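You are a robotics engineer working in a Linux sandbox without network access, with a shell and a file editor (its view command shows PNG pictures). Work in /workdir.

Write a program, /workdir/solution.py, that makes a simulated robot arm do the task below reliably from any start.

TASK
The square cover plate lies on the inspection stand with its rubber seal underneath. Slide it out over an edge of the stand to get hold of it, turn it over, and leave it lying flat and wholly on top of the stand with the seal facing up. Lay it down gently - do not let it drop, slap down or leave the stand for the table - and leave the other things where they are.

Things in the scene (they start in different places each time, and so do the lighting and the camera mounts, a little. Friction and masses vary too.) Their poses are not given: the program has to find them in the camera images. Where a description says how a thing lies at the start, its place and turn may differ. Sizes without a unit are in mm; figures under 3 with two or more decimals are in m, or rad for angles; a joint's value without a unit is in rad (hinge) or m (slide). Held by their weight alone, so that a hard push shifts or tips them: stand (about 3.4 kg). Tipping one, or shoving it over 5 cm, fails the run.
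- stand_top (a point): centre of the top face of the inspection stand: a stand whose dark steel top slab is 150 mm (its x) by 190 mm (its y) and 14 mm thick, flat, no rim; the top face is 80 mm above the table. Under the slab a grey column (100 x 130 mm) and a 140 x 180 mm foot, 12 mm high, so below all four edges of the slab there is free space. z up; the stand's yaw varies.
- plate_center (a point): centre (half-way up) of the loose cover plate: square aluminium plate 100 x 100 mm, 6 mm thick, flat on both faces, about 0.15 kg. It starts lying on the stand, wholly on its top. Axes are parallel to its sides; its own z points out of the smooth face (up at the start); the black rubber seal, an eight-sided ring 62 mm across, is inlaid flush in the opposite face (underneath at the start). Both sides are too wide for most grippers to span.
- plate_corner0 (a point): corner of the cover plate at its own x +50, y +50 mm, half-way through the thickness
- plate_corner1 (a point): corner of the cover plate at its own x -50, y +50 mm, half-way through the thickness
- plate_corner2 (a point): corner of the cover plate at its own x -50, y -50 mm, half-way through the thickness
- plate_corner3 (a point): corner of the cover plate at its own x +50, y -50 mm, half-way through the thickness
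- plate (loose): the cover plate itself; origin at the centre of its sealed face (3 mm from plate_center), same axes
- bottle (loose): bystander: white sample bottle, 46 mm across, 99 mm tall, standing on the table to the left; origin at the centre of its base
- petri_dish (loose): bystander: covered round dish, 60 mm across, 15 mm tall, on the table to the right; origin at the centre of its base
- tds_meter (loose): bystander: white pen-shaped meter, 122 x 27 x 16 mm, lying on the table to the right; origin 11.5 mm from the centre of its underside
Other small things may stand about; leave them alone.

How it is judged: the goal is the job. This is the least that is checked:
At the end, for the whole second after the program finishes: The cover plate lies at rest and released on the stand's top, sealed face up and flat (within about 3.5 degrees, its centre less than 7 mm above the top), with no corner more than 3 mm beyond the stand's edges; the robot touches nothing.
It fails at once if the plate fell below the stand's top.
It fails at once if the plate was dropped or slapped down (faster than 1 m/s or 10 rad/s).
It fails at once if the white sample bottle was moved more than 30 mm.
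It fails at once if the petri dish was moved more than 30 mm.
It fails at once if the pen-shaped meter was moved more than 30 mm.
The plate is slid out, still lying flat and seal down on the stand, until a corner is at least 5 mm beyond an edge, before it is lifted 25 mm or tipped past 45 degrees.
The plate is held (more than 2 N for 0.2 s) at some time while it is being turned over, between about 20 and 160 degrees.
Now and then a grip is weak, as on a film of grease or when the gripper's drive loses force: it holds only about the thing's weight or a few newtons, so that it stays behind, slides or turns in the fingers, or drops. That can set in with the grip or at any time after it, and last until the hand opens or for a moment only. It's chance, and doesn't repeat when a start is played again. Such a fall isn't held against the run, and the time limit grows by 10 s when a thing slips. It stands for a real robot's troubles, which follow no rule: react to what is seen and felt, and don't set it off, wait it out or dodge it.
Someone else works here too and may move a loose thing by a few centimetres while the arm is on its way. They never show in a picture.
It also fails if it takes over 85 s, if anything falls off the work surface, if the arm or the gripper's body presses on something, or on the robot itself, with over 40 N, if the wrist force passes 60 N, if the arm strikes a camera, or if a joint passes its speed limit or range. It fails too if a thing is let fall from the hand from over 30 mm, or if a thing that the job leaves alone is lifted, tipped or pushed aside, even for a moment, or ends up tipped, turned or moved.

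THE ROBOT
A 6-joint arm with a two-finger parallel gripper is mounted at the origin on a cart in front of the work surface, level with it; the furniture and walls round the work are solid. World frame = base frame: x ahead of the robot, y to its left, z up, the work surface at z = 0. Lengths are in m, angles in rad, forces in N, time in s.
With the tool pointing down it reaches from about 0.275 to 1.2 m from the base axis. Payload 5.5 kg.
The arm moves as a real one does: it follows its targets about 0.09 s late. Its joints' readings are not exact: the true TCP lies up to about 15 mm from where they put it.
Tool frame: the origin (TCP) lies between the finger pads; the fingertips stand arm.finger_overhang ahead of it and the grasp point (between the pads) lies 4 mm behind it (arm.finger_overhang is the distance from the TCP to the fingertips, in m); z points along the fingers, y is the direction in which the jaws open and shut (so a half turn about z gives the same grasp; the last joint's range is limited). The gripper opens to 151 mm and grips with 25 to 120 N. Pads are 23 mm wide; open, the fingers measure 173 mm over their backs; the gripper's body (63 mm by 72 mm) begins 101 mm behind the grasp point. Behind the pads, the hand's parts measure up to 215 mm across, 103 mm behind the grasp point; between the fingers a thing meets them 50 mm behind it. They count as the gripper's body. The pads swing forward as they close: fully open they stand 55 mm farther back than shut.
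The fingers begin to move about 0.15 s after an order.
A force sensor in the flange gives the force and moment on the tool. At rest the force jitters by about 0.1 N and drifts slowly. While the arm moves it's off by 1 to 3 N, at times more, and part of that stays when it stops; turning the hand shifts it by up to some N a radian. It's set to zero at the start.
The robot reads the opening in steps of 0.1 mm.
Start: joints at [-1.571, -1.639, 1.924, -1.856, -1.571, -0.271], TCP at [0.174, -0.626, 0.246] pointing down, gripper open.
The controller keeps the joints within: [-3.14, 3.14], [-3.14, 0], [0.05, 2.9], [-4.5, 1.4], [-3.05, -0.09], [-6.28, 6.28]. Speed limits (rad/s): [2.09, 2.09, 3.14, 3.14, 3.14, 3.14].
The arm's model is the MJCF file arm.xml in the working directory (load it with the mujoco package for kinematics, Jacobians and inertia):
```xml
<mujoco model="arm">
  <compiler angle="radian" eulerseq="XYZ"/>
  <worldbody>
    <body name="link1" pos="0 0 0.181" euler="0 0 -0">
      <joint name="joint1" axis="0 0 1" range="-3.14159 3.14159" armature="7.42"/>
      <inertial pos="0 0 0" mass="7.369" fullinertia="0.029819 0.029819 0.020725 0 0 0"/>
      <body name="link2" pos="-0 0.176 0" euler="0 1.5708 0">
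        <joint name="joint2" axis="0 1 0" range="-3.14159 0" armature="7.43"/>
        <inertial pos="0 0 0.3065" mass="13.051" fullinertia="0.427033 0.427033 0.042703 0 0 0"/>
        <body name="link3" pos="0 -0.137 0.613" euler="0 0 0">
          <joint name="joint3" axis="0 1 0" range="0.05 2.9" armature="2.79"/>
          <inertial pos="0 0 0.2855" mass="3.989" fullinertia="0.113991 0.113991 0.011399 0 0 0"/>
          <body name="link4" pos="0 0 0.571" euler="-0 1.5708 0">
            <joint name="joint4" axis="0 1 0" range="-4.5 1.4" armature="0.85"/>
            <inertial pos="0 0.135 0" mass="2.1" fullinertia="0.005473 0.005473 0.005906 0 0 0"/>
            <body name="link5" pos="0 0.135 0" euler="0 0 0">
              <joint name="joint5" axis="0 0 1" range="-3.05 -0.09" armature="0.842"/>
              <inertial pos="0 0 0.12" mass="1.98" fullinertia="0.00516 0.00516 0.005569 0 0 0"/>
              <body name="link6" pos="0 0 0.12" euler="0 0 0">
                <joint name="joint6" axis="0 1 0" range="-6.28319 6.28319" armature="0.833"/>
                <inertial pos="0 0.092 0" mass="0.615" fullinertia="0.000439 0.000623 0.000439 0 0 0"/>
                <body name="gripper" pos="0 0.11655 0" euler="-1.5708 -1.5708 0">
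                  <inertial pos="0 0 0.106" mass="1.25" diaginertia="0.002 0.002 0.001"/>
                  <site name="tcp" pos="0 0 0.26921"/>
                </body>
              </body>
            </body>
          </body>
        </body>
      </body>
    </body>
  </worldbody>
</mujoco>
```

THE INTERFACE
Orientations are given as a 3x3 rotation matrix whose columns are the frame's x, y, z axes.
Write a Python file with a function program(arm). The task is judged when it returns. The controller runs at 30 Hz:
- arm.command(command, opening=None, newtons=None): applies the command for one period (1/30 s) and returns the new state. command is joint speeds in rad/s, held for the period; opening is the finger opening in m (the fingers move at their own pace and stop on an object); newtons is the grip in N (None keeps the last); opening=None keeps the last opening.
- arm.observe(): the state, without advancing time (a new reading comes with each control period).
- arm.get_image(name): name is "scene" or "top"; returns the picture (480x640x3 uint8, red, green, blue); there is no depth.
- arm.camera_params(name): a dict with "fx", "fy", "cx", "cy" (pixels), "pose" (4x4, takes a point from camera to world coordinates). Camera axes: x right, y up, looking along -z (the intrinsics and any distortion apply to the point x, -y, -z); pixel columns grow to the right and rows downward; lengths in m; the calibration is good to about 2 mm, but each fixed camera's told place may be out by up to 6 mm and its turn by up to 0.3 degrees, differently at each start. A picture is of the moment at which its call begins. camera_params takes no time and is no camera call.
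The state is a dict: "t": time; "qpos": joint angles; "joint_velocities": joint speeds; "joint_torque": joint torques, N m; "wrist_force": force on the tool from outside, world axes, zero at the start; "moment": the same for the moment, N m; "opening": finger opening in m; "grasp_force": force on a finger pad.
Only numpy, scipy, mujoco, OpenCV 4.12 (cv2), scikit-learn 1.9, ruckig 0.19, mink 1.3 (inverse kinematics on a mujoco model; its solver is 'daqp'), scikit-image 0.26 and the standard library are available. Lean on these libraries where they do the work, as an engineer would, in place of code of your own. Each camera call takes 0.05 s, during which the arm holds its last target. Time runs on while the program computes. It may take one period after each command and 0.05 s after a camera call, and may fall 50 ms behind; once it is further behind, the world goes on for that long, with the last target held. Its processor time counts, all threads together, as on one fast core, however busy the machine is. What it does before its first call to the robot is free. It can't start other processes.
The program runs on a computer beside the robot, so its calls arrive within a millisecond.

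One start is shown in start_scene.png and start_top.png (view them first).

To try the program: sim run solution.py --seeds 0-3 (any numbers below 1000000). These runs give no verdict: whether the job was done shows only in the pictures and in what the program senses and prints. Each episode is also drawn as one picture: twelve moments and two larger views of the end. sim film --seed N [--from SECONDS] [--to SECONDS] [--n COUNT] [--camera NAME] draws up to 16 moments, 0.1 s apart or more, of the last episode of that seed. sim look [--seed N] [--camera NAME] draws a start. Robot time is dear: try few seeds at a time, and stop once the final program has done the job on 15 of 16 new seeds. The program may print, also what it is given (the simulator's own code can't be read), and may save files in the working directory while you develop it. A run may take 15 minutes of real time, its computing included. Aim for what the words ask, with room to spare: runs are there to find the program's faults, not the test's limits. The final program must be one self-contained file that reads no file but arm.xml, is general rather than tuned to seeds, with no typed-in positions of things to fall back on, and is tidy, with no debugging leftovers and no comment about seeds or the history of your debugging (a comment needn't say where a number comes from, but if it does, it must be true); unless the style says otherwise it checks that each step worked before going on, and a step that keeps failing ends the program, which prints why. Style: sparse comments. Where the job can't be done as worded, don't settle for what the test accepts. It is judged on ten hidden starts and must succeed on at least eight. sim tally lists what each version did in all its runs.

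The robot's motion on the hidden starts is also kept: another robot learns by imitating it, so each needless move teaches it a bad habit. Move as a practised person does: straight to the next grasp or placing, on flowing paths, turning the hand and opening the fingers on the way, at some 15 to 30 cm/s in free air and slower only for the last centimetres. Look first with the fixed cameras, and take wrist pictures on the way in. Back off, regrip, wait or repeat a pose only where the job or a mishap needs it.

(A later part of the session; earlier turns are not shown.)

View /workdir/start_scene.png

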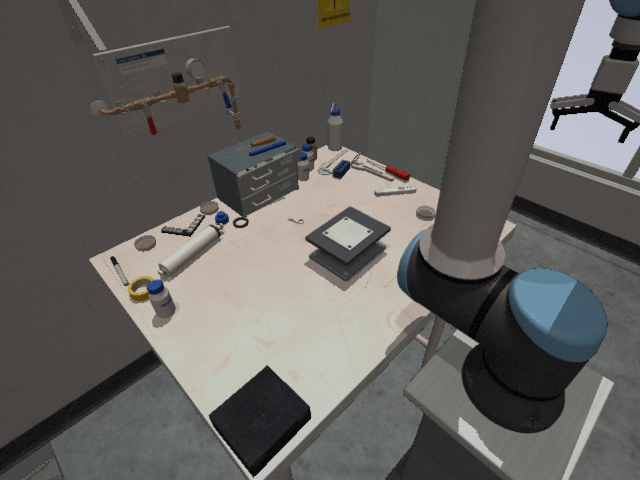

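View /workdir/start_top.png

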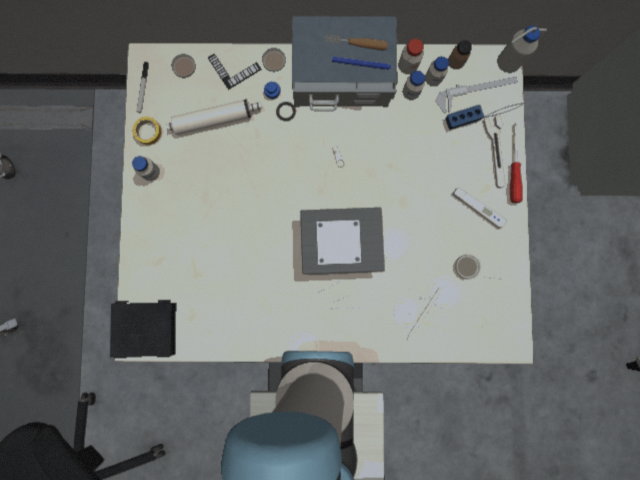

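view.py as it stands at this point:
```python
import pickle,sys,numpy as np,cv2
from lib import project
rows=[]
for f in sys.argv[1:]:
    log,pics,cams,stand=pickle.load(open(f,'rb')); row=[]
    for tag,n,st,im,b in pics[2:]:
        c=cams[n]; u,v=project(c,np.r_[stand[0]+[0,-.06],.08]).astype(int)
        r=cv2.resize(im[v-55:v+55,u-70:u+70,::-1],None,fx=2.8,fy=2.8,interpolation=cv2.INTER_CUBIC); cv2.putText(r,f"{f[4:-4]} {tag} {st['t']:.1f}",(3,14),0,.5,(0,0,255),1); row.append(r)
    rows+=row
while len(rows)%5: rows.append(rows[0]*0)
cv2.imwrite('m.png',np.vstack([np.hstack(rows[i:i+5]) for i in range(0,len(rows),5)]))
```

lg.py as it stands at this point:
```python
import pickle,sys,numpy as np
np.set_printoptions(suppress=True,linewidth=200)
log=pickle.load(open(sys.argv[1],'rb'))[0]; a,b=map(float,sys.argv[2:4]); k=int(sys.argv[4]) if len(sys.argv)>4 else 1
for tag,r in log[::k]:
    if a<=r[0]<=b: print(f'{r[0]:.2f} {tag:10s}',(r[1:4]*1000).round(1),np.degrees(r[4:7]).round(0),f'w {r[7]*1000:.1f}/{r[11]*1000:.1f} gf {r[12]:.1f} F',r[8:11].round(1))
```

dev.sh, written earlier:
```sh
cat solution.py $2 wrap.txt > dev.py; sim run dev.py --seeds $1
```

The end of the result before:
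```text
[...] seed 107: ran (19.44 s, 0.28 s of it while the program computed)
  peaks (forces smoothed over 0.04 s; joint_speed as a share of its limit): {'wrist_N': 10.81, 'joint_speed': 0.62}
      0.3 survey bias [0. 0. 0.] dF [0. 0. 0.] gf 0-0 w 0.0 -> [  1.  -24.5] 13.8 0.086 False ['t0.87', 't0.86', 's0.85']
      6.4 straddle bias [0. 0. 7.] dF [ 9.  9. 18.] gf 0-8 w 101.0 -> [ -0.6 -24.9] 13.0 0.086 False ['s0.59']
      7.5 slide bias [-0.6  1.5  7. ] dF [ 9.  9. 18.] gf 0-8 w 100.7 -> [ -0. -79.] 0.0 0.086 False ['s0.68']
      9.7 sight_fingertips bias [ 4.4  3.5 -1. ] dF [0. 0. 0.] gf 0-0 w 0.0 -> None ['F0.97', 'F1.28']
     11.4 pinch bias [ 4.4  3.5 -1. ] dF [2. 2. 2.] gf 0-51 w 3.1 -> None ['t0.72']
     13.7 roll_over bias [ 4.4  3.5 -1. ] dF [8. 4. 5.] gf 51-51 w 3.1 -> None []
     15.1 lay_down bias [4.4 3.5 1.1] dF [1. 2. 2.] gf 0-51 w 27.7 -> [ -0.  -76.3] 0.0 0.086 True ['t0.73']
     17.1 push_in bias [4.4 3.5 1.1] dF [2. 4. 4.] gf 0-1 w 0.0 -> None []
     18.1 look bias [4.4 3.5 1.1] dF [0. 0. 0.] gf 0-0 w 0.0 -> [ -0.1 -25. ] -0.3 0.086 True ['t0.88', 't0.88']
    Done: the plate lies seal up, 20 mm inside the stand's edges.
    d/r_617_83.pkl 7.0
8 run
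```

```bash
cd /workdir; python view.py d/r_587_87.pkl d/r_582_22.pkl; python lg.py d/r_587_87.pkl 11.4 15.8 2;  python lg.py d/r_582_22.pkl 11.1 13.6 2
```

View /workdir/m.png

```text
11.43 pinch      [596.3 -17.1  89. ] [  92.    4. -180.] w 6.0/6.0 gf 1.3 F [-3.4 -2.2 -0.2]
11.50 pinch      [596.3 -17.1  89. ] [  92.    4. -180.] w 6.0/2.9 gf 50.3 F [-3.3 -1.9 -0.1]
11.57 roll_over  [596.3 -17.1  89.2] [  92.    4. -180.] w 6.0/2.9 gf 50.4 F [-3.1 -2.1 -0.2]
11.63 roll_over  [596.3 -16.9  90.1] [  92.    4. -180.] w 6.0/2.9 gf 50.4 F [-3.4 -2.5 -0.3]
11.70 roll_over  [596.3 -16.4  91.9] [  92.    4. -178.] w 6.0/2.9 gf 50.4 F [-3.5 -2.9 -1.2]
11.77 roll_over  [596.2 -15.4  94.6] [  92.    4. -176.] w 6.0/2.9 gf 50.3 F [-3.4 -2.4 -0.4]
11.83 roll_over  [596.2 -14.1  98.2] [  92.    4. -173.] w 6.0/5.3 gf 12.6 F [-3.2 -2.3 -0.5]
11.90 roll_over  [596.1 -12.2 102.6] [  92.    4. -169.] w 6.0/5.3 gf 11.5 F [-4.  -2.7  0. ]
11.97 roll_over  [596.  -10.  107.9] [  92.    4. -164.] w 6.0/5.4 gf 11.4 F [-2.8 -2.7  0.1]
12.03 roll_over  [595.8  -7.5 113.8] [  92.    4. -157.] w 6.0/5.4 gf 11.3 F [-2.9 -2.8  0.7]
12.10 roll_over  [595.7  -4.8 119.9] [  92.    4. -151.] w 6.0/2.9 gf 50.5 F [-3.1 -2.5  1.8]
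12.17 roll_over  [595.5  -2.2 125.8] [  92.    4. -144.] w 6.0/2.9 gf 50.5 F [-2.8 -2.3  3.2]
12.23 roll_over  [595.4   0.2 131.2] [  92.    4. -136.] w 6.0/2.9 gf 50.5 F [-2.7 -3.6  3. ]
12.30 roll_over  [595.3   2.3 136. ] [  92.    4. -129.] w 6.0/2.9 gf 50.5 F [-1.7 -3.1  1.8]
12.37 roll_over  [595.1   4.2 140.2] [  92.    4. -122.] w 6.0/2.9 gf 50.4 F [-0.2 -1.9  2.6]
12.43 roll_over  [595.    5.7 143.6] [  92.    4. -115.] w 6.0/2.9 gf 50.4 F [-2.1 -1.3  2.5]
12.50 roll_over  [595.    6.9 146.2] [  92.    4. -107.] w 6.0/2.9 gf 50.4 F [-0.9 -2.   4.3]
12.57 roll_over  [594.9   7.6 148. ] [  92.    4. -100.] w 6.0/2.9 gf 50.4 F [-0.9 -2.4  4.7]
12.63 roll_over  [594.8   8.  148.9] [ 92.   4. -92.] w 6.0/2.9 gf 50.4 F [ 0.2 -2.5  4.9]
12.70 roll_over  [594.8   7.9 148.9] [ 92.   4. -85.] w 6.0/2.9 gf 50.4 F [-0.  -1.7  5.5]
12.77 roll_over  [594.8   7.4 147.9] [ 92.   4. -77.] w 6.0/2.9 gf 50.4 F [ 0.9 -1.2  4.8]
12.83 roll_over  [594.8   6.4 146.1] [ 92.   4. -70.] w 6.0/2.9 gf 50.4 F [ 2.3 -0.8  5.4]
12.90 roll_over  [594.8   5.1 143.4] [ 92.   4. -62.] w 6.0/2.9 gf 50.4 F [ 1.6 -1.3  4.5]
12.97 roll_over  [594.8   3.5 139.9] [ 92.   4. -55.] w 6.0/2.9 gf 50.4 F [ 2.6 -2.1  4.8]
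13.03 roll_over  [594.9   1.5 135.7] [ 92.   4. -47.] w 6.0/2.9 gf 50.4 F [ 3.9 -0.7  5.9]
13.10 roll_over  [594.9  -0.8 131. ] [ 92.   4. -40.] w 6.0/2.9 gf 50.4 F [ 2.3 -1.3  4.1]
13.17 roll_over  [595.   -3.3 125.6] [ 92.   4. -33.] w 6.0/2.9 gf 50.4 F [ 4.6 -1.1  4. ]
13.23 roll_over  [595.1  -5.9 119.9] [ 92.   4. -26.] w 6.0/2.9 gf 50.4 F [ 4.9 -2.1  4.2]
13.30 roll_over  [595.2  -8.5 114.1] [ 92.   4. -20.] w 6.0/2.9 gf 50.4 F [ 4.6 -1.1  3.8]
13.37 roll_over  [595.2 -10.9 108.7] [ 92.   4. -14.] w 6.0/2.9 gf 50.4 F [ 5.4 -2.3  4.4]
13.43 roll_over  [595.3 -12.9 104. ] [92.  4. -9.] w 6.0/2.9 gf 50.4 F [ 6.1 -2.2  3. ]
13.50 roll_over  [595.4 -14.5 100.1] [92.  4. -5.] w 6.0/2.9 gf 50.4 F [ 5.3 -3.5  2.6]
13.57 roll_over  [595.4 -15.7  97. ] [92.  4. -3.] w 6.0/2.9 gf 50.4 F [ 6.3 -3.3  1.7]
13.63 roll_over  [595.4 -16.5  94.8] [92.  4. -1.] w 6.0/2.9 gf 50.4 F [ 6.2 -2.4  1.6]
13.70 roll_over  [595.4 -16.8  93.5] [92.  4. -0.] w 6.0/2.9 gf 50.4 F [ 5.6 -1.8  1. ]
13.77 roll_over  [595.4 -16.9  93. ] [92.  4. -0.] w 6.0/2.9 gf 50.4 F [ 5.9 -2.3  0.8]
13.88 lay_down   [595.4 -16.9  93. ] [92.  4.  0.] w 6.0/2.9 gf 50.4 F [ 5.8 -1.8  1. ]
13.95 lay_down   [595.4 -16.9  93. ] [92.  4.  0.] w 6.0/2.9 gf 50.4 F [ 6.2 -1.7  1. ]
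14.02 lay_down   [595.5 -17.   92.8] [92.  4.  0.] w 6.0/2.9 gf 50.4 F [ 6.7 -2.1  1. ]
14.08 lay_down   [595.5 -17.2  92.6] [91.  4.  0.] w 6.0/2.9 gf 50.4 F [ 6.7 -2.   1.1]
14.15 lay_down   [595.6 -17.4  92.2] [90.  4.  0.] w 6.0/2.9 gf 50.4 F [ 6.8 -2.3  0.8]
14.22 lay_down   [595.7 -17.7  91.8] [88.  4.  0.] w 6.0/2.9 gf 50.4 F [ 6.2 -1.6  1. ]
14.28 lay_down   [595.8 -17.9  91.5] [87.  4.  0.] w 6.0/2.9 gf 50.4 F [ 6.  -1.7  1.5]
14.35 lay_down   [595.9 -18.1  91.3] [86.  4.  0.] w 6.0/2.9 gf 50.4 F [ 5.9 -2.5  1.2]
14.42 lay_down   [595.9 -18.2  91.1] [86.  4.  0.] w 6.0/2.9 gf 50.4 F [ 6.2 -2.4  1.5]
14.48 lay_down   [596.  -18.2  91.1] [85.  4.  0.] w 6.0/2.9 gf 50.4 F [ 5.4 -2.4  1.2]
14.55 lay_down   [596.  -18.2  90.3] [85.  4.  0.] w 6.0/2.9 gf 50.4 F [ 5.9 -2.4  1.7]
14.62 lay_down   [596.  -18.2  89.5] [85.  4.  0.] w 6.0/2.9 gf 50.4 F [ 6.  -2.2  1.7]
14.68 lay_down   [596.  -18.2  88.7] [85.  4.  0.] w 6.0/2.9 gf 50.4 F [ 5.8 -2.4  1.4]
14.75 lay_down   [596.  -18.2  87.9] [85.  4.  0.] w 6.0/2.9 gf 50.5 F [ 5.9 -2.6  1.7]
14.82 lay_down   [596.  -18.2  87.1] [85.  4.  0.] w 6.0/2.9 gf 50.5 F [ 5.8 -3.   2.9]
14.88 lay_down   [596.  -18.2  88.1] [85.  4.  0.] w 6.0/2.9 gf 50.5 F [ 5.8 -3.3  2.8]
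14.95 lay_down   [596.  -18.2  87.9] [85.  4.  0.] w 6.6/2.9 gf 50.3 F [ 6.5 -2.6  3. ]
15.02 lay_down   [596.  -18.2  87.4] [85.  4.  0.] w 8.4/6.3 gf 0.7 F [ 6.5 -2.1  2.4]
15.08 lay_down   [596.  -18.2  86.7] [85.  4.  0.] w 10.8/8.0 gf 0.4 F [ 6.3 -2.5  1.9]
15.15 lay_down   [596.  -18.2  86. ] [85.  4.  0.] w 13.3/10.4 gf 0.4 F [ 6.8 -2.6  2. ]
15.22 lay_down   [596.  -18.2  85.3] [85.  4.  0.] w 15.8/12.9 gf 0.4 F [ 6.7 -2.4  1.4]
15.28 lay_down   [596.  -18.2  84.6] [85.  4.  0.] w 18.2/15.3 gf 0.0 F [ 5.9 -2.3  3.2]
15.35 lay_down   [596.  -18.2  83.9] [85.  4.  0.] w 20.7/17.8 gf 0.0 F [ 6.2 -2.7  3. ]
15.42 lay_down   [596.  -18.2  83.1] [85.  4.  0.] w 23.2/20.3 gf 0.0 F [ 6.5 -2.4  2.8]
15.48 lay_down   [596.  -18.2  82.4] [85.  4.  0.] w 25.6/22.8 gf 0.0 F [ 6.4 -2.4  2.9]
15.55 lay_down   [596.  -18.2  81.9] [85.  4.  0.] w 27.4/25.3 gf 0.0 F [ 6.3 -2.4  2.8]
15.62 lay_down   [596.  -18.2  81.8] [85.  4.  0.] w 28.0/27.1 gf 0.0 F [ 6.2 -2.4  2.9]
15.68 push_in    [596.  -18.3  81.8] [85.  4.  0.] w 28.0/28.0 gf 0.0 F [ 6.3 -2.3  2.8]
15.75 push_in    [596.  -18.9  81.8] [85.  4.  0.] w 28.0/28.0 gf 0.0 F [ 6.1 -2.2  3.1]
11.11 pinch      [583.5 -84.7  91.8] [  92.    4. -180.] w 6.0/3.1 gf 50.7 F [ 0.1  0.1 -2.2]
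11.18 roll_over  [583.5 -84.7  92. ] [  92.    4. -180.] w 6.0/3.1 gf 50.7 F [ 0.4 -0.1 -2.1]
11.24 roll_over  [583.5 -84.5  92.9] [  92.    4. -180.] w 6.0/3.1 gf 50.7 F [ 0.3 -0.1 -2.3]
11.31 roll_over  [583.5 -84.   94.7] [  92.    4. -178.] w 6.0/3.1 gf 50.6 F [ 0.2 -0.1 -2.1]
11.38 roll_over  [583.5 -83.   97.4] [  92.    4. -176.] w 6.0/5.0 gf 20.4 F [ 0.1 -0.5 -2.8]
11.44 roll_over  [583.4 -81.7 101. ] [  92.    4. -173.] w 6.0/5.0 gf 18.7 F [ 0.9  0.  -2.8]
11.51 roll_over  [583.3 -79.9 105.4] [  92.    4. -169.] w 6.0/5.1 gf 18.3 F [ 0.3 -0.5 -2.2]
11.57 roll_over  [583.2 -77.7 110.7] [  92.    4. -164.] w 6.0/5.1 gf 18.2 F [ 0.7  0.3 -2.5]
11.64 roll_over  [583.  -75.2 116.6] [  92.    4. -157.] w 6.0/5.1 gf 18.2 F [ 0.1 -0.3 -1.2]
11.71 roll_over  [582.9 -72.5 122.7] [  92.    4. -151.] w 6.0/5.1 gf 18.1 F [-0.7 -1.4 -2.4]
11.78 roll_over  [582.8 -69.9 128.6] [  92.    4. -144.] w 6.0/2.9 gf 51.4 F [-0.1 -0.4 -1.4]
11.84 roll_over  [582.6 -67.6 134. ] [  92.    4. -136.] w 6.0/2.9 gf 51.3 F [-0.2  1.1 -2.5]
11.91 roll_over  [582.5 -65.4 138.8] [  92.    4. -129.] w 6.0/2.9 gf 51.3 F [ 0.8  0.6 -2. ]
11.97 roll_over  [582.4 -63.6 142.9] [  92.    4. -122.] w 6.0/2.9 gf 51.3 F [ 0.3  0.5 -3.4]
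12.04 roll_over  [582.3 -62.1 146.4] [  92.    4. -115.] w 6.0/2.9 gf 51.3 F [-0.2  0.7 -1.7]
12.11 roll_over  [582.2 -60.9 149. ] [  92.    4. -107.] w 6.0/2.9 gf 51.2 F [-0.1  0.  -0.8]
12.18 roll_over  [582.2 -60.2 150.8] [  92.    4. -100.] w 6.0/2.9 gf 51.2 F [ 0.9 -0.6 -1.1]
12.24 roll_over  [582.1 -59.9 151.7] [ 92.   4. -92.] w 6.0/2.9 gf 51.2 F [-0.4 -1.  -2.2]
12.31 roll_over  [582.1 -60.  151.7] [ 92.   4. -85.] w 6.0/2.9 gf 51.2 F [-0.1 -0.4 -1.2]
12.38 roll_over  [582.1 -60.5 150.7] [ 92.   4. -77.] w 6.0/2.9 gf 51.2 F [ 0.6 -1.  -1.1]
12.44 roll_over  [582.1 -61.4 148.9] [ 92.   4. -70.] w 6.0/2.9 gf 51.2 F [ 0.7  0.5 -0.9]
12.51 roll_over  [582.1 -62.8 146.2] [ 92.   4. -62.] w 6.0/2.9 gf 51.1 F [ 0.3 -0.4 -0.7]
12.57 roll_over  [582.1 -64.5 142.7] [ 92.   4. -55.] w 6.0/2.9 gf 51.1 F [ 0.5 -0.4 -0.4]
12.64 roll_over  [582.1 -66.5 138.5] [ 92.   4. -47.] w 6.0/2.9 gf 51.1 F [0.4 0.3 1.1]
12.71 roll_over  [582.2 -68.7 133.7] [ 92.   4. -40.] w 6.0/2.9 gf 51.1 F [-0.3 -1.  -0.7]
12.78 roll_over  [582.3 -71.3 128.4] [ 92.   4. -33.] w 6.0/2.9 gf 51.1 F [ 0.2 -1.5 -0.6]
12.84 roll_over  [582.3 -73.9 122.7] [ 92.   4. -26.] w 6.0/2.9 gf 51.1 F [ 0.8 -0.4  0.3]
12.91 roll_over  [582.4 -76.6 116.8] [ 92.   4. -20.] w 6.0/2.9 gf 51.1 F [ 1.9 -0.6  0.8]
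12.97 roll_over  [582.5 -79.  111.5] [ 92.   4. -14.] w 6.0/2.9 gf 51.1 F [ 1.2 -0.7 -1.2]
13.04 roll_over  [582.5 -81.  106.8] [92.  4. -9.] w 6.0/2.9 gf 51.1 F [ 0.4 -0.5 -2. ]
13.11 roll_over  [582.6 -82.6 102.9] [92.  4. -5.] w 6.0/2.9 gf 51.1 F [ 1.3 -0.3 -1.3]
13.18 roll_over  [582.6 -83.8  99.8] [92.  4. -3.] w 6.0/2.9 gf 51.1 F [ 0.1 -0.6 -0.9]
13.24 roll_over  [582.6 -84.5  97.6] [92.  4. -1.] w 6.0/2.9 gf 51.1 F [ 0.  -0.1 -0.2]
13.31 roll_over  [582.6 -84.9  96.3] [92.  4. -0.] w 6.0/2.9 gf 51.1 F [ 0.9 -0.4 -0.7]
13.38 roll_over  [582.6 -84.9  95.8] [92.  4. -0.] w 6.0/2.9 gf 51.1 F [ 0.9 -0.5 -0.9]
13.49 lay_down   [582.6 -84.9  95.8] [92.  4.  0.] w 6.0/2.9 gf 51.1 F [ 0.8 -0.2 -0.6]
13.56 lay_down   [582.7 -85.   95.7] [92.  4.  0.] w 6.0/2.9 gf 51.2 F [ 0.8  0.  -0.5]
```

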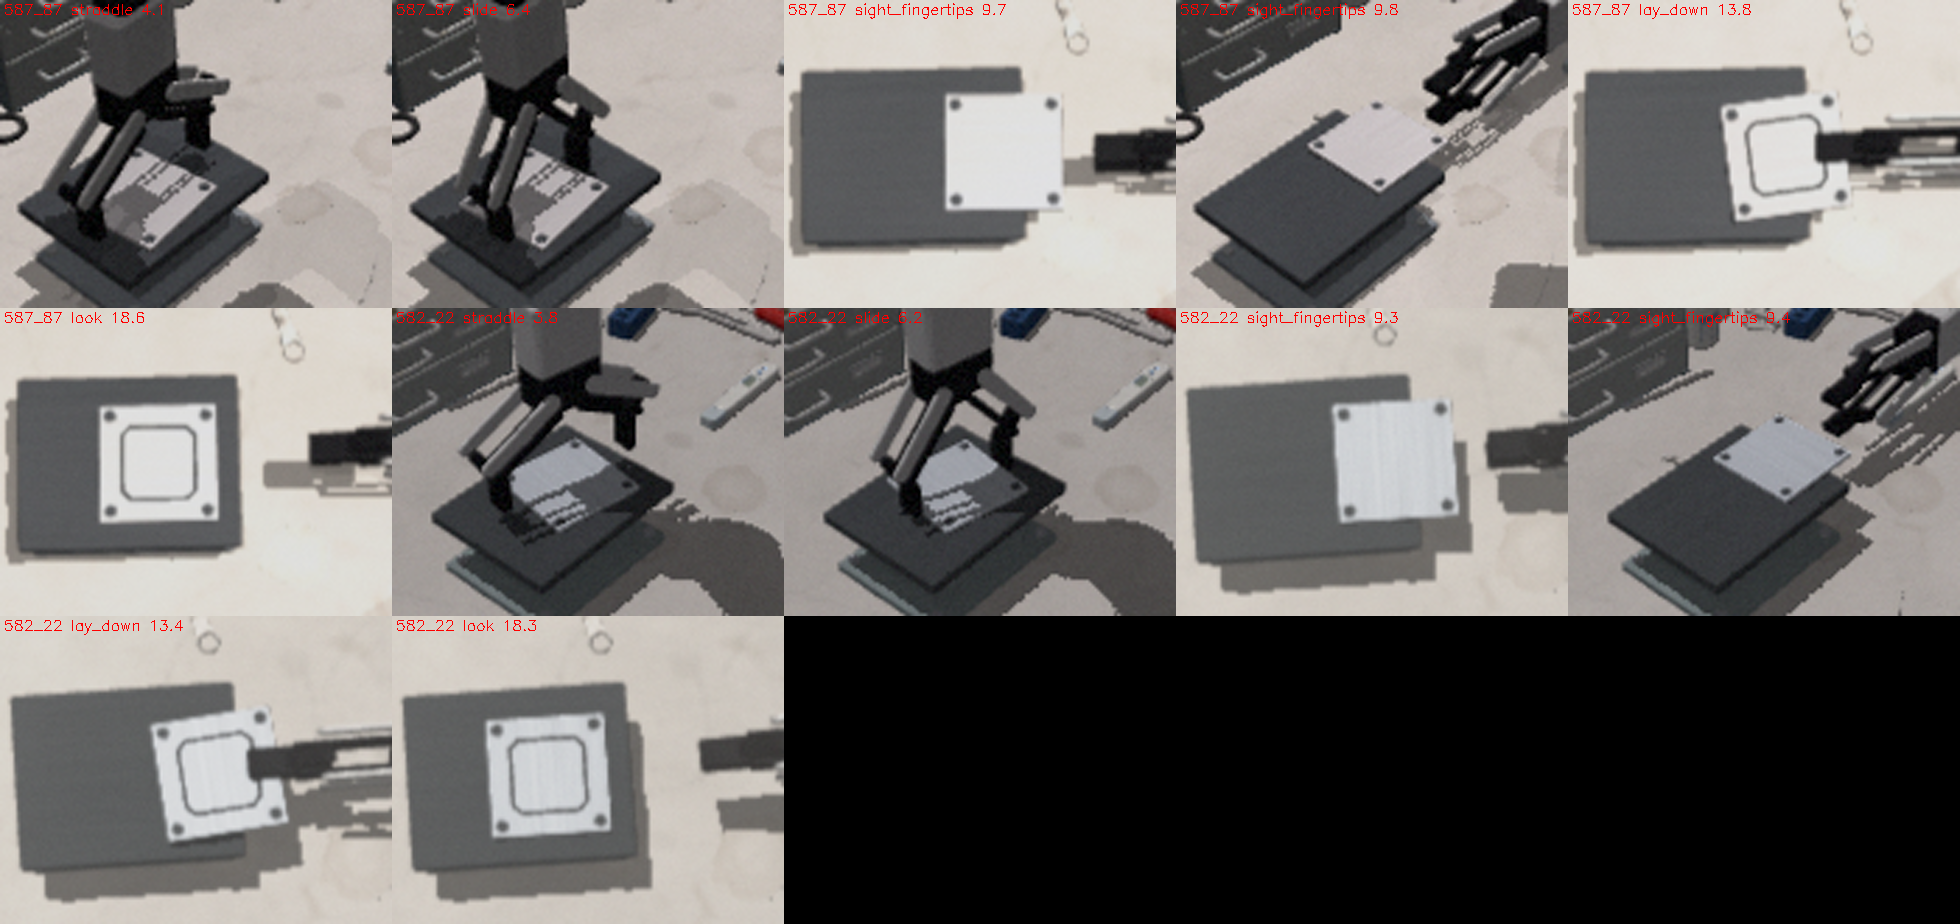

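```bash
cd /workdir; cat > injA.txt <<'E'

_sv=Job.survey
def _s2(self):
    p=_sv(self); return p._replace(xy=p.xy+[0.02,-0.025],yaw=p.yaw+0.2)
Job.survey=_s2
_st=Hand.step
_k={'n':0}
def _step(self,pose,opening=None,newtons=None):
    if self.arm.tag=='roll_over' and _k['n']<20 and pose[ROLL]>-np.pi+np.radians(ANG):
        _k['n']+=1; opening=0.03 if _k['n']<DUR else 0.0
    _st(self,pose,opening,newtons)
Hand.step=_step
E
rm -f d/r_*; (cat injA.txt; echo "ANG=20;DUR=12") > i.txt; sh dev.sh 100 i.txt | grep -v -e drawn -e printed;  (cat injA.txt; echo "ANG=75;DUR=18") > i.txt; sh dev.sh 104 i.txt | grep -v -e drawn -e printed; python view.py d/r_*
```

View /workdir/m.png

```text
seed 100: ran (20.47 s, 0.28 s of it while the program computed)
  peaks (forces smoothed over 0.04 s; joint_speed as a share of its limit): {'wrist_N': 6.33, 'joint_speed': 0.62}
      0.3 survey bias [0. 0. 0.] dF [0. 0. 0.] gf 0-0 w 0.0 -> [ 12.6 -40.4] 24.7 0.086 False ['t0.85', 't0.86', 's0.84']
      6.8 straddle bias [0.  0.  8.2] dF [ 7.  9. 13.] gf 0-6 w 101.0 -> [ -4.4 -13. ] 12.6 0.086 False ['s0.70', 's0.60']
      7.9 slide bias [-0.8  2.   8.2] dF [ 7.  9. 13.] gf 0-6 w 100.7 -> [ -0. -79.] 0.0 0.086 False ['s0.61']
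     10.0 come_level bias [-0.8  2.   8.2] dF [3. 4. 4.] gf 0-1 w 28.1 -> None []
     10.1 sight_fingertips bias [7.2 8.  0.2] dF [0. 0. 0.] gf 0-0 w 0.0 -> None ['F0.59', 'F1.29']
     11.8 pinch bias [7.2 8.  0.2] dF [2. 3. 3.] gf 0-51 w 3.2 -> None ['t0.70']
     14.1 roll_over bias [7.2 8.  0.2] dF [8. 4. 5.] gf 0-51 w 2.9 -> None []
     16.1 lay_down bias [7.2 8.  0.5] dF [2. 4. 3.] gf 0-51 w 27.6 -> [  0. -75.] 0.0 0.086 True ['t0.73']
     18.1 push_in bias [7.2 8.  0.5] dF [2. 4. 2.] gf 0-1 w 0.0 -> None []
     19.1 back_away bias [7.2 8.  0.5] dF [2. 3. 2.] gf 0-0 w 0.0 -> None []
     19.2 look bias [7.2 8.  0.5] dF [0. 0. 0.] gf 0-0 w 0.0 -> [ -0.8 -23.6] -0.2 0.086 True ['t0.88', 't0.87']
    Done: the plate lies seal up, 21 mm inside the stand's edges.
    d/r_556_-18.pkl 9.0
1 run
seed 104: ran (21.14 s, 0.26 s of it while the program computed)
  peaks (forces smoothed over 0.04 s; joint_speed as a share of its limit): {'wrist_N': 14.89, 'joint_speed': 0.62}
      0.3 survey bias [0. 0. 0.] dF [0. 0. 0.] gf 0-0 w 0.0 -> [24.5 -9. ] 9.5 0.086 False ['t0.88', 't0.87', 's0.84']
      7.2 straddle bias [0.  0.  7.6] dF [12.  6. 22.] gf 0-10 w 101.0 -> [-1.5 12.5] -1.9 0.086 False ['s0.57', 's0.63']
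      8.3 slide bias [0.5 2.3 7.6] dF [12.  6. 22.] gf 0-10 w 100.7 -> [ -0. -79.] 0.0 0.086 False ['s0.53']
     10.4 come_level bias [0.5 2.3 7.6] dF [2. 5. 4.] gf 0-0 w 28.1 -> None []
     10.5 sight_fingertips bias [10.5 -2.7 -0.4] dF [0. 0. 0.] gf 0-0 w 0.0 -> None ['F0.83', 'F1.27']
     12.2 pinch bias [10.5 -2.7 -0.4] dF [3. 2. 3.] gf 0-51 w 3.1 -> None ['t0.79']
     14.5 roll_over bias [10.5 -2.7 -0.4] dF [ 7.  4. 11.] gf 0-51 w 2.8 -> None []
     16.7 lay_down bias [10.5 -2.7  0.2] dF [2. 2. 3.] gf 0-48 w 27.6 -> [ -0.  -72.8] 0.0 0.086 True ['t0.78']
     18.8 push_in bias [10.5 -2.7  0.2] dF [2. 4. 2.] gf 0-1 w -0.0 -> None []
     19.7 back_away bias [10.5 -2.7  0.2] dF [2. 4. 3.] gf 0-1 w -0.0 -> None []
     19.8 look bias [10.5 -2.7  0.2] dF [0. 0. 0.] gf 0-0 w 0.0 -> [ -0.1 -24.2] -0.3 0.086 True ['t0.88', 't0.89']
    Done: the plate lies seal up, 21 mm inside the stand's edges.
    d/r_567_86.pkl -11.0
1 run
```

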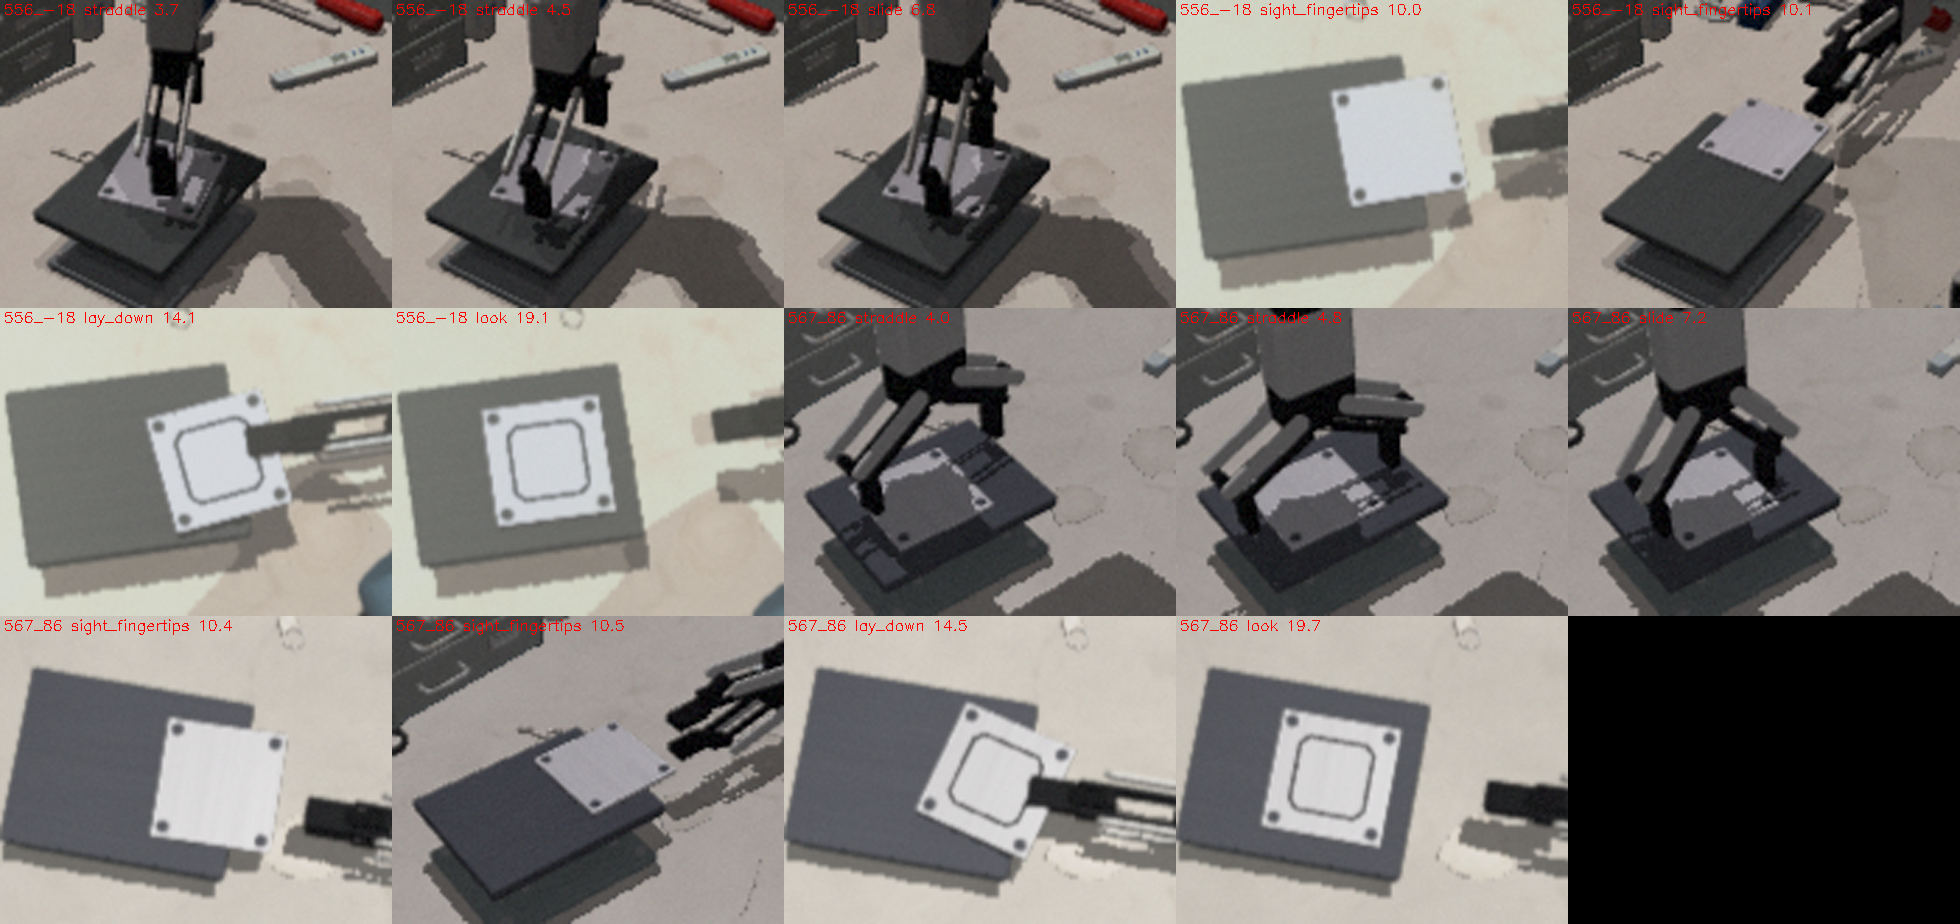

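```bash
cd /workdir; cat > injB.txt <<'E'

_st=Hand.step
_k={'n':0}
def _step(self,pose,opening=None,newtons=None):
    if self.arm.tag=='roll_over' and _k['n']==0 and pose[ROLL]>-np.pi+np.radians(ANG):
        _k['n']=1
        for _ in range(8): _st(self,self.pose,0.012)
        self.speed=0
        self.move(changed(self.pose,xy=self.pose[:2]-0.035*unit(self.pose[HEADING])),speed=.1)
        for _ in range(8): _st(self,self.pose,0.0)
        return
    _st(self,pose,opening,newtons)
Hand.step=_step
E
cat > injC.txt <<'E'

_sv=Job.survey
def _s2(self):
    p=_sv(self); h=self.hand
    self.straddle(p,self.heading); h.move(changed(h.pose,opening=.098)); h.squeeze()
    up=changed(h.pose,z=.13); g=changed(up,xy=self.stand.xy+turn(self.stand.yaw)@OFF,heading=self.heading+0.3)
    h.move(up); h.move(g); h.move(changed(g,z=.015+self.bias[2])); z=h.lower(-.01,h.lifted_by(2.5)); h.step(changed(h.pose,z=z),.104,25); h.move(changed(h.pose,opening=.106),speed=.02)
    self.back_away(); return self.look()
Job.survey=_s2
E
rm -f d/r_*; F='grep -v -e drawn -e printed'
(cat injB.txt; echo "ANG=45") > i.txt; sh dev.sh 105 i.txt | $F;  (cat injB.txt; echo "ANG=130") > i.txt; sh dev.sh 106 i.txt | $F; (cat injC.txt; echo "OFF=np.array([-.17,0])") > i.txt; sh dev.sh 107 i.txt | $F; python view.py d/r_*
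```

View /workdir/m.png

```text
seed 105: stopped at 13.29 s: the force at the wrist passed 60 N (13.29 s, 0.23 s of it while the program computed)
  peaks (forces smoothed over 0.04 s; joint_speed as a share of its limit): {'wrist_N': 61.23, 'joint_speed': 0.68}
      0.3 survey bias [0. 0. 0.] dF [0. 0. 0.] gf 0-0 w 0.0 -> [ -1.6 -16.5] 1.1 0.086 False ['t0.86', 't0.87', 's0.84']
      6.1 straddle bias [0.  0.  7.5] dF [15.  9. 21.] gf 0-10 w 101.0 -> [ -2.9 -16.5] 1.8 0.086 False ['s0.57']
      7.1 slide bias [ 0.2 -9.5  7.5] dF [15.  9. 21.] gf 0-10 w 100.7 -> [  0. -79.] 0.0 0.086 False ['s0.55']
      9.2 come_level bias [ 0.2 -9.5  7.5] dF [ 3. 12.  8.] gf 0-0 w 28.1 -> None []
      9.3 sight_fingertips bias [  0.2 -11.5  -2.5] dF [0. 0. 0.] gf 0-0 w 0.0 -> None ['F0.80', 'F1.00']
     11.0 pinch bias [  0.2 -11.5  -2.5] dF [1. 2. 4.] gf 0-51 w 3.1 -> None ['t0.76']
    d/r_532_29.pkl 0.0
    Exception ignored in: <_io.TextIOWrapper mode='rw' encoding='UTF-8'>
    Traceback (most recent call last):
    BrokenPipeError: [Errno 32] Broken pipe
1 run
seed 106: ran (20.97 s, 0.28 s of it while the program computed)
  peaks (forces smoothed over 0.04 s; joint_speed as a share of its limit): {'wrist_N': 26.28, 'joint_speed': 0.67}
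      0.3 survey bias [0. 0. 0.] dF [0. 0. 0.] gf 0-0 w 0.0 -> [ 1.5 -5.6] 1.8 0.086 False ['t0.87', 't0.83', 's0.82']
      6.2 straddle bias [0.  0.  7.9] dF [12.  6. 18.] gf 0-9 w 101.0 -> [ 1.  -5.2] 1.7 0.086 False ['s0.53']
      7.2 slide bias [-0.1  0.6  7.9] dF [12.  6. 18.] gf 0-9 w 100.7 -> [  0. -79.] 0.0 0.086 False ['s0.53']
      9.3 come_level bias [-0.1  0.6  7.9] dF [2. 5. 3.] gf 0-1 w 28.1 -> None []
      9.4 sight_fingertips bias [ 7.9  2.6 -2.1] dF [0. 0. 0.] gf 0-0 w 0.0 -> None ['F0.84', 'F1.00']
     11.1 pinch bias [ 7.9  2.6 -2.1] dF [2. 2. 2.] gf 0-51 w 2.9 -> None ['t0.83']
     14.6 roll_over bias [ 7.9  2.6 -2.1] dF [17. 29. 23.] gf 0-52 w 2.9 -> None []
     16.6 lay_down bias [7.9 2.6 0.7] dF [3. 3. 3.] gf 0-49 w 27.7 -> [ -0.  -73.9] 0.0 0.086 True ['t0.72']
     18.6 push_in bias [7.9 2.6 0.7] dF [2. 4. 3.] gf 0-1 w 0.0 -> None []
     19.6 back_away bias [7.9 2.6 0.7] dF [2. 4. 3.] gf 0-0 w 0.0 -> None []
     19.7 look bias [7.9 2.6 0.7] dF [0. 0. 0.] gf 0-0 w 0.0 -> [ -0.4 -24.6] -0.4 0.086 True ['t0.85', 't0.89']
    Done: the plate lies seal up, 20 mm inside the stand's edges.
    d/r_583_28.pkl 9.0
1 run
seed 107: ran (41.45 s, 0.4 s of it while the program computed)
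  peaks (forces smoothed over 0.04 s; joint_speed as a share of its limit): {'wrist_N': 39.51, 'joint_speed': 0.62}
      6.5 straddle bias [0. 0. 7.] dF [10.  8. 18.] gf 0-8 w 101.0 -> [ -0.7 -24.9] 13.0 0.086 False ['t0.87', 't0.86', 's0.85', 's0.59']
     13.7 back_away bias [0. 0. 7.] dF [3. 5. 4.] gf 0-0 w 125.0 -> None []
     13.9 look bias [0. 0. 7.] dF [0. 0. 0.] gf 0-0 w 0.0 -> [-1.696e+02 -1.000e-01] 16.9 0.006 False ['t0.83', 't0.19', 's0.20', 't0.86']
     13.9 survey bias [0. 0. 7.] dF [25. 12. 48.] gf 0-66 w 125.0 -> [-1.696e+02 -1.000e-01] 16.9 0.006 False []
     19.0 straddle bias [0.  0.  6.9] dF [15.  9. 28.] gf 0-14 w 101.0 -> [-168.6   -0.4] 18.0 0.006 False ['s0.74']
     22.6 fetch bias [0.  0.  6.9] dF [15.  9. 30.] gf 0-65 w 105.4 -> None []
     24.0 back_away bias [0.  0.  6.9] dF [2. 6. 4.] gf 0-0 w 125.0 -> None []
     24.1 look bias [0.  0.  6.9] dF [0. 0. 0.] gf 0-0 w 0.0 -> [ 0.3 -4.2] -0.1 0.086 False ['t0.83', 't0.88']
     28.4 straddle bias [0.  0.  7.9] dF [ 7.  6. 15.] gf 0-7 w 101.0 -> [-0.4 -4. ] 0.1 0.086 False ['s0.61']
     29.4 slide bias [-0.5  3.8  7.9] dF [ 7.  6. 15.] gf 0-7 w 100.7 -> [ -0. -79.] 0.0 0.086 False ['s0.61']
     31.5 come_level bias [-0.5  3.8  7.9] dF [2. 5. 4.] gf 0-0 w 28.1 -> None []
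     31.6 sight_fingertips bias [3.5 3.8 0.9] dF [0. 0. 0.] gf 0-0 w 0.0 -> None ['F0.99', 'F1.35']
     33.2 pinch bias [3.5 3.8 0.9] dF [1. 3. 3.] gf 0-51 w 3.1 -> None ['t0.75']
     35.5 roll_over bias [3.5 3.8 0.9] dF [8. 3. 5.] gf 51-51 w 3.1 -> None []
     37.1 lay_down bias [3.5 3.8 1. ] dF [1. 3. 3.] gf 0-51 w 27.6 -> [  0.  -76.3] -0.0 0.086 True ['t0.74']
     39.1 push_in bias [3.5 3.8 1. ] dF [2. 4. 3.] gf 0-1 w 0.0 -> None []
     40.0 back_away bias [3.5 3.8 1. ] dF [2. 3. 1.] gf 0-0 w 0.0 -> None []
     40.1 look bias [3.5 3.8 1. ] dF [0. 0. 0.] gf 0-0 w 0.0 -> [  0.1 -24.1] -0.1 0.086 True ['t0.88', 't0.88']
    Done: the plate lies seal up, 21 mm inside the stand's edges.
    d/r_617_83.pkl 7.0
1 run
```

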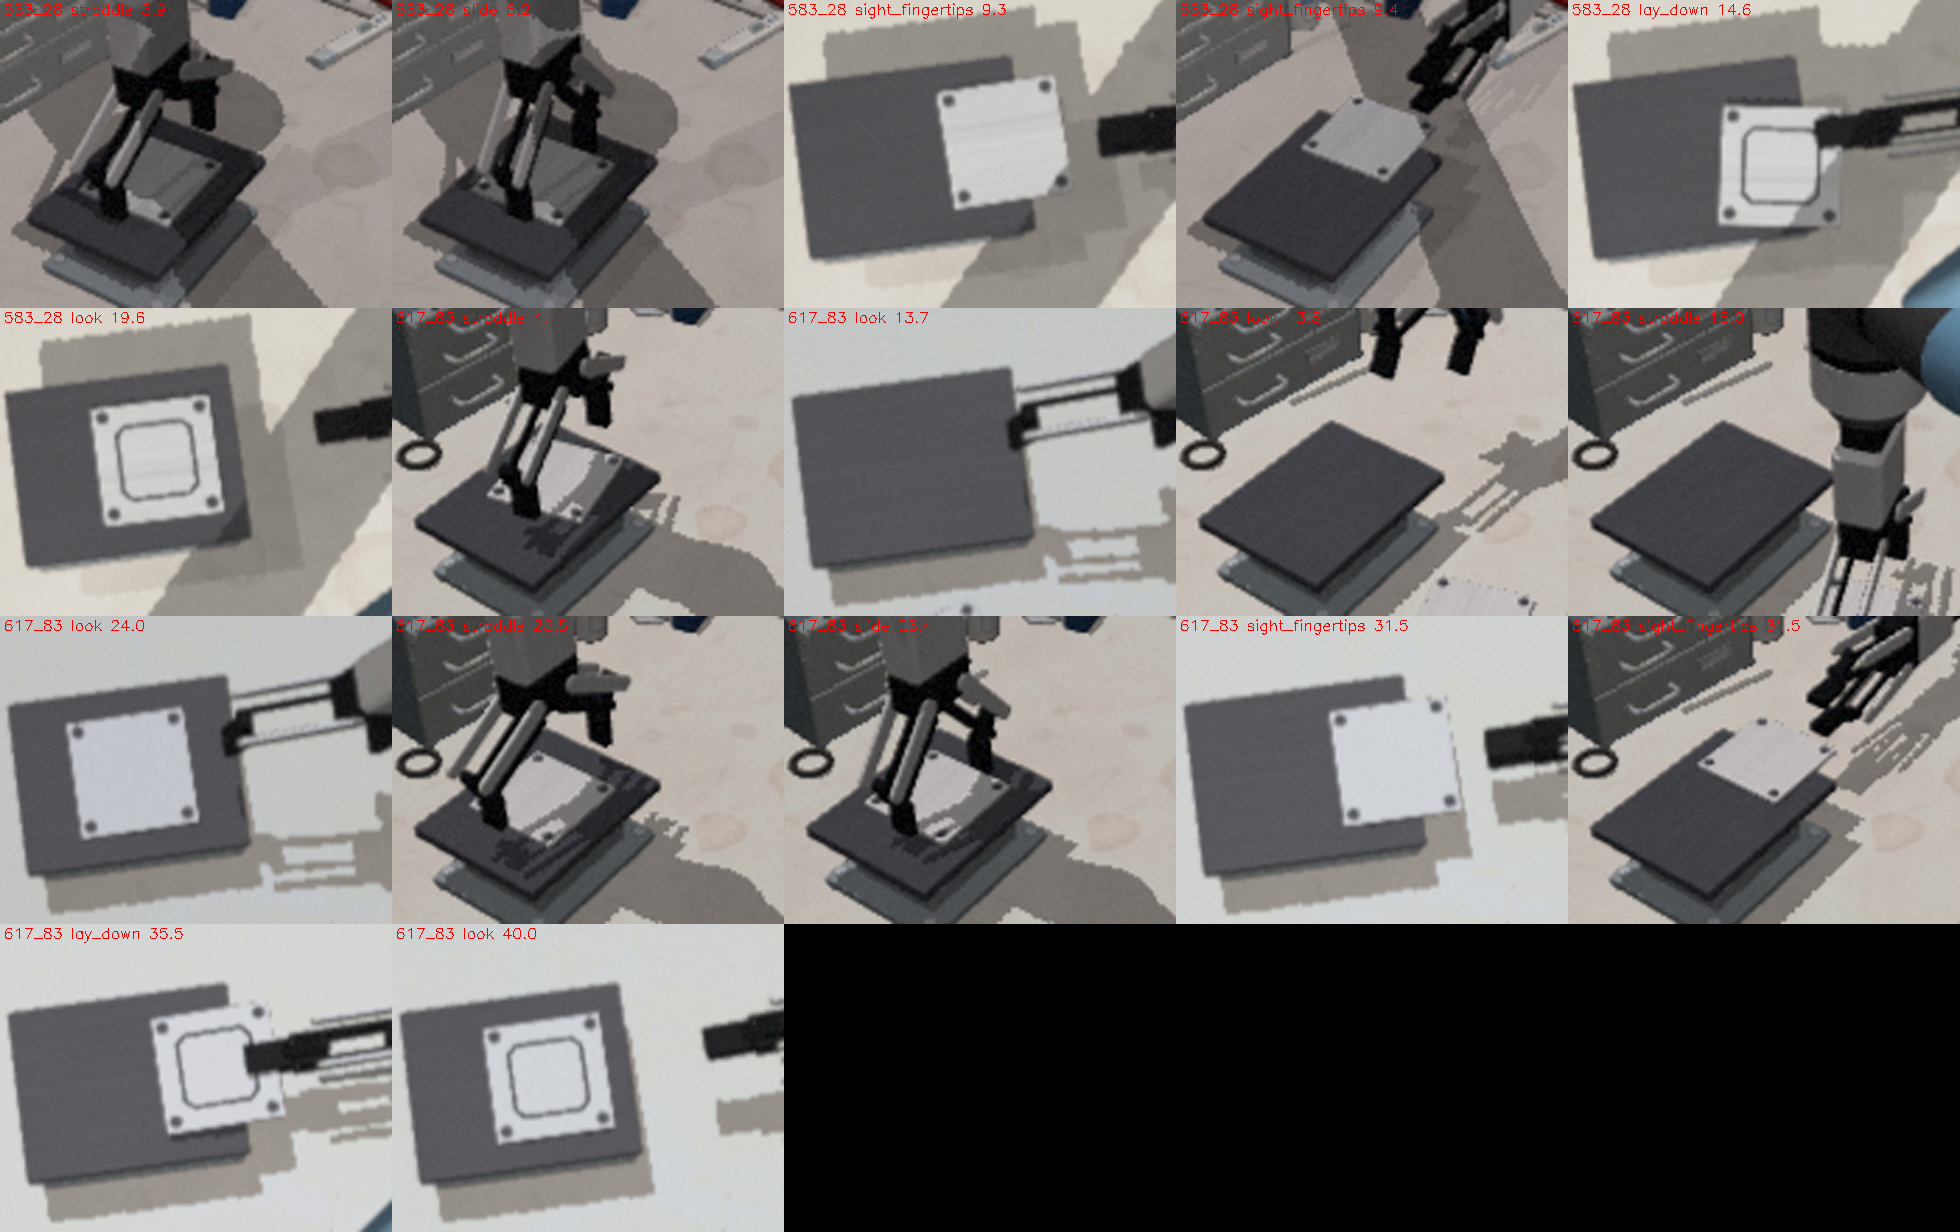

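```bash
cd /workdir; ls -la d/r_*; python lg.py d/r_532_29.pkl 11.7 13.4 2; sim film --seed 105 --from 11.8 --to 13.3 --n 8 --camera top
```

```text
-rw-r--r-- 1 agent agent  7498913 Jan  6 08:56 d/r_583_28.pkl
-rw-r--r-- 1 agent agent 12237166 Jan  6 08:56 d/r_617_83.pkl
picture: /workdir/pics/part_1_105.png
Traceback (most recent call last):
  File "/workdir/lg.py", line 3, in <module>
    log=pickle.load(open(sys.argv[1],'rb'))[0]; a,b=map(float,sys.argv[2:4]); k=int(sys.argv[4]) if len(sys.argv)>4 else 1
                    ~~~~^^^^^^^^^^^^^^^^^^
FileNotFoundError: [Errno 2] No such file or directory: 'd/r_532_29.pkl'
```

View /workdir/pics/part_1_105.png

```bash
cd /workdir; python lg.py d/r_583_28.pkl 13.6 14.5 1
```

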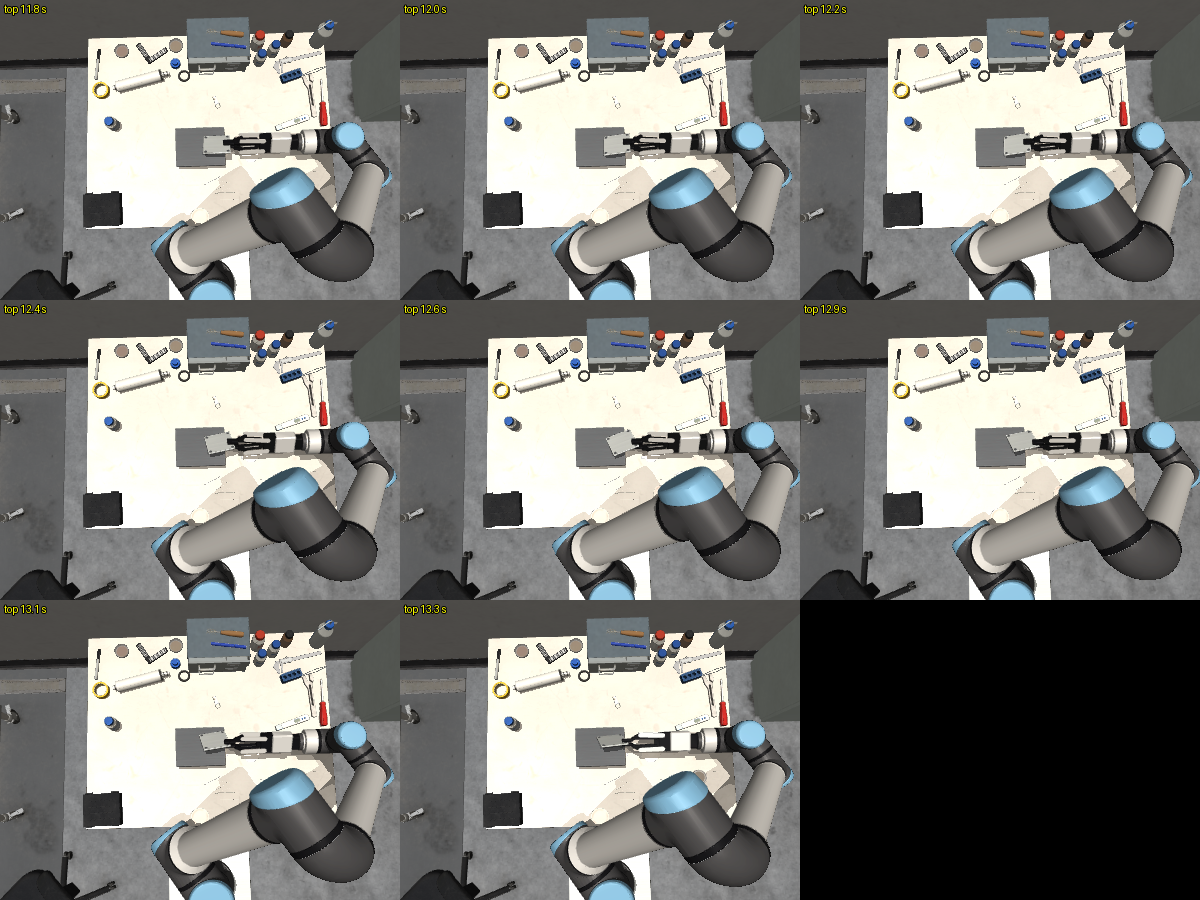

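```text
13.62 roll_over  [609.1 -86.  137.1] [ 99.   4. -51.] w 6.0/12.0 gf 0.9 F [ 2.7 -3.5  0.9]
13.65 roll_over  [609.1 -86.  137.1] [ 99.   4. -51.] w 6.0/12.0 gf 1.0 F [ 2.7 -3.3  0.7]
13.68 roll_over  [609.1 -86.  137.1] [ 99.   4. -51.] w 6.0/12.0 gf 0.9 F [ 2.9 -3.4  0.8]
13.72 roll_over  [609.1 -86.  137.1] [ 99.   4. -51.] w 6.0/10.6 gf 4.5 F [ 3.1 -3.3  0.8]
13.75 roll_over  [609.1 -86.  137.1] [ 99.   4. -51.] w 6.0/5.8 gf 6.4 F [ 4.1 -5.4  2.3]
13.78 roll_over  [609.1 -86.  137.1] [ 99.   4. -51.] w 6.0/2.9 gf 48.4 F [ 1.2 -6.2  4.6]
13.82 roll_over  [609.1 -86.  137.1] [ 99.   4. -51.] w 6.0/2.9 gf 48.4 F [ 1.2 -5.2  4.3]
13.85 roll_over  [603.9 -53.5 132.6] [ 99.   4. -44.] w 6.0/2.9 gf 49.2 F [  6.3 -20.6  10.4]
13.88 roll_over  [604.  -54.6 130.1] [ 99.   4. -40.] w 6.0/2.9 gf 51.9 F [ 12.1 -28.9  20. ]
13.92 roll_over  [604.1 -55.8 127.5] [ 99.   4. -37.] w 6.0/2.9 gf 51.3 F [13.4 -9.9 20.1]
13.95 roll_over  [604.2 -57.  124.8] [ 99.   4. -33.] w 6.0/2.9 gf 49.9 F [ 4.8 -3.6  8.1]
13.98 roll_over  [604.4 -58.3 121.9] [ 99.   4. -30.] w 6.0/2.9 gf 48.9 F [ 4.  -0.3  2.1]
14.02 roll_over  [604.6 -59.6 119. ] [ 99.   4. -26.] w 6.0/2.9 gf 48.6 F [ 4.  -2.3 -0.6]
14.05 roll_over  [604.7 -60.9 116.1] [ 99.   4. -23.] w 6.0/2.9 gf 48.6 F [ 3.8 -3.8  0.5]
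14.08 roll_over  [604.9 -62.2 113.2] [ 99.   4. -20.] w 6.0/2.9 gf 48.6 F [ 4.  -3.7  0.4]
14.12 roll_over  [605.  -63.4 110.4] [ 99.   4. -17.] w 6.0/2.9 gf 48.6 F [ 5.9 -4.9 -0.6]
14.15 roll_over  [605.1 -64.5 107.8] [ 99.   4. -14.] w 6.0/2.9 gf 48.6 F [ 5.2 -4.1 -1.1]
14.18 roll_over  [605.3 -65.6 105.4] [ 99.   4. -11.] w 6.0/2.9 gf 48.6 F [ 4.2 -4.6 -1.5]
14.22 roll_over  [605.4 -66.5 103.1] [99.  4. -9.] w 6.0/2.9 gf 48.6 F [ 3.4 -5.1 -3.2]
14.25 roll_over  [605.5 -67.3 101.1] [99.  4. -7.] w 6.0/2.9 gf 48.6 F [ 4.5 -6.5 -2.8]
14.28 roll_over  [605.6 -68.1  99.2] [99.  4. -5.] w 6.0/2.9 gf 48.6 F [ 5.1 -4.7 -1.8]
14.32 roll_over  [605.6 -68.7  97.6] [99.  4. -4.] w 6.0/2.9 gf 48.6 F [ 5.6 -3.7 -2. ]
14.35 roll_over  [605.7 -69.2  96.2] [99.  4. -3.] w 6.0/2.9 gf 48.6 F [ 4.5 -3.6 -2.1]
14.38 roll_over  [605.7 -69.6  94.9] [99.  4. -2.] w 6.0/2.9 gf 48.6 F [ 4.3 -3.4 -1.5]
14.42 roll_over  [605.8 -69.9  94. ] [99.  4. -1.] w 6.0/2.9 gf 48.6 F [ 4.6 -3.4 -2.1]
14.45 roll_over  [605.8 -70.2  93.2] [99.  4. -0.] w 6.0/2.9 gf 48.6 F [ 4.4 -3.6 -2.4]
14.48 roll_over  [605.8 -70.3  92.7] [99.  4. -0.] w 6.0/2.9 gf 48.6 F [ 3.7 -4.1 -3.3]
```

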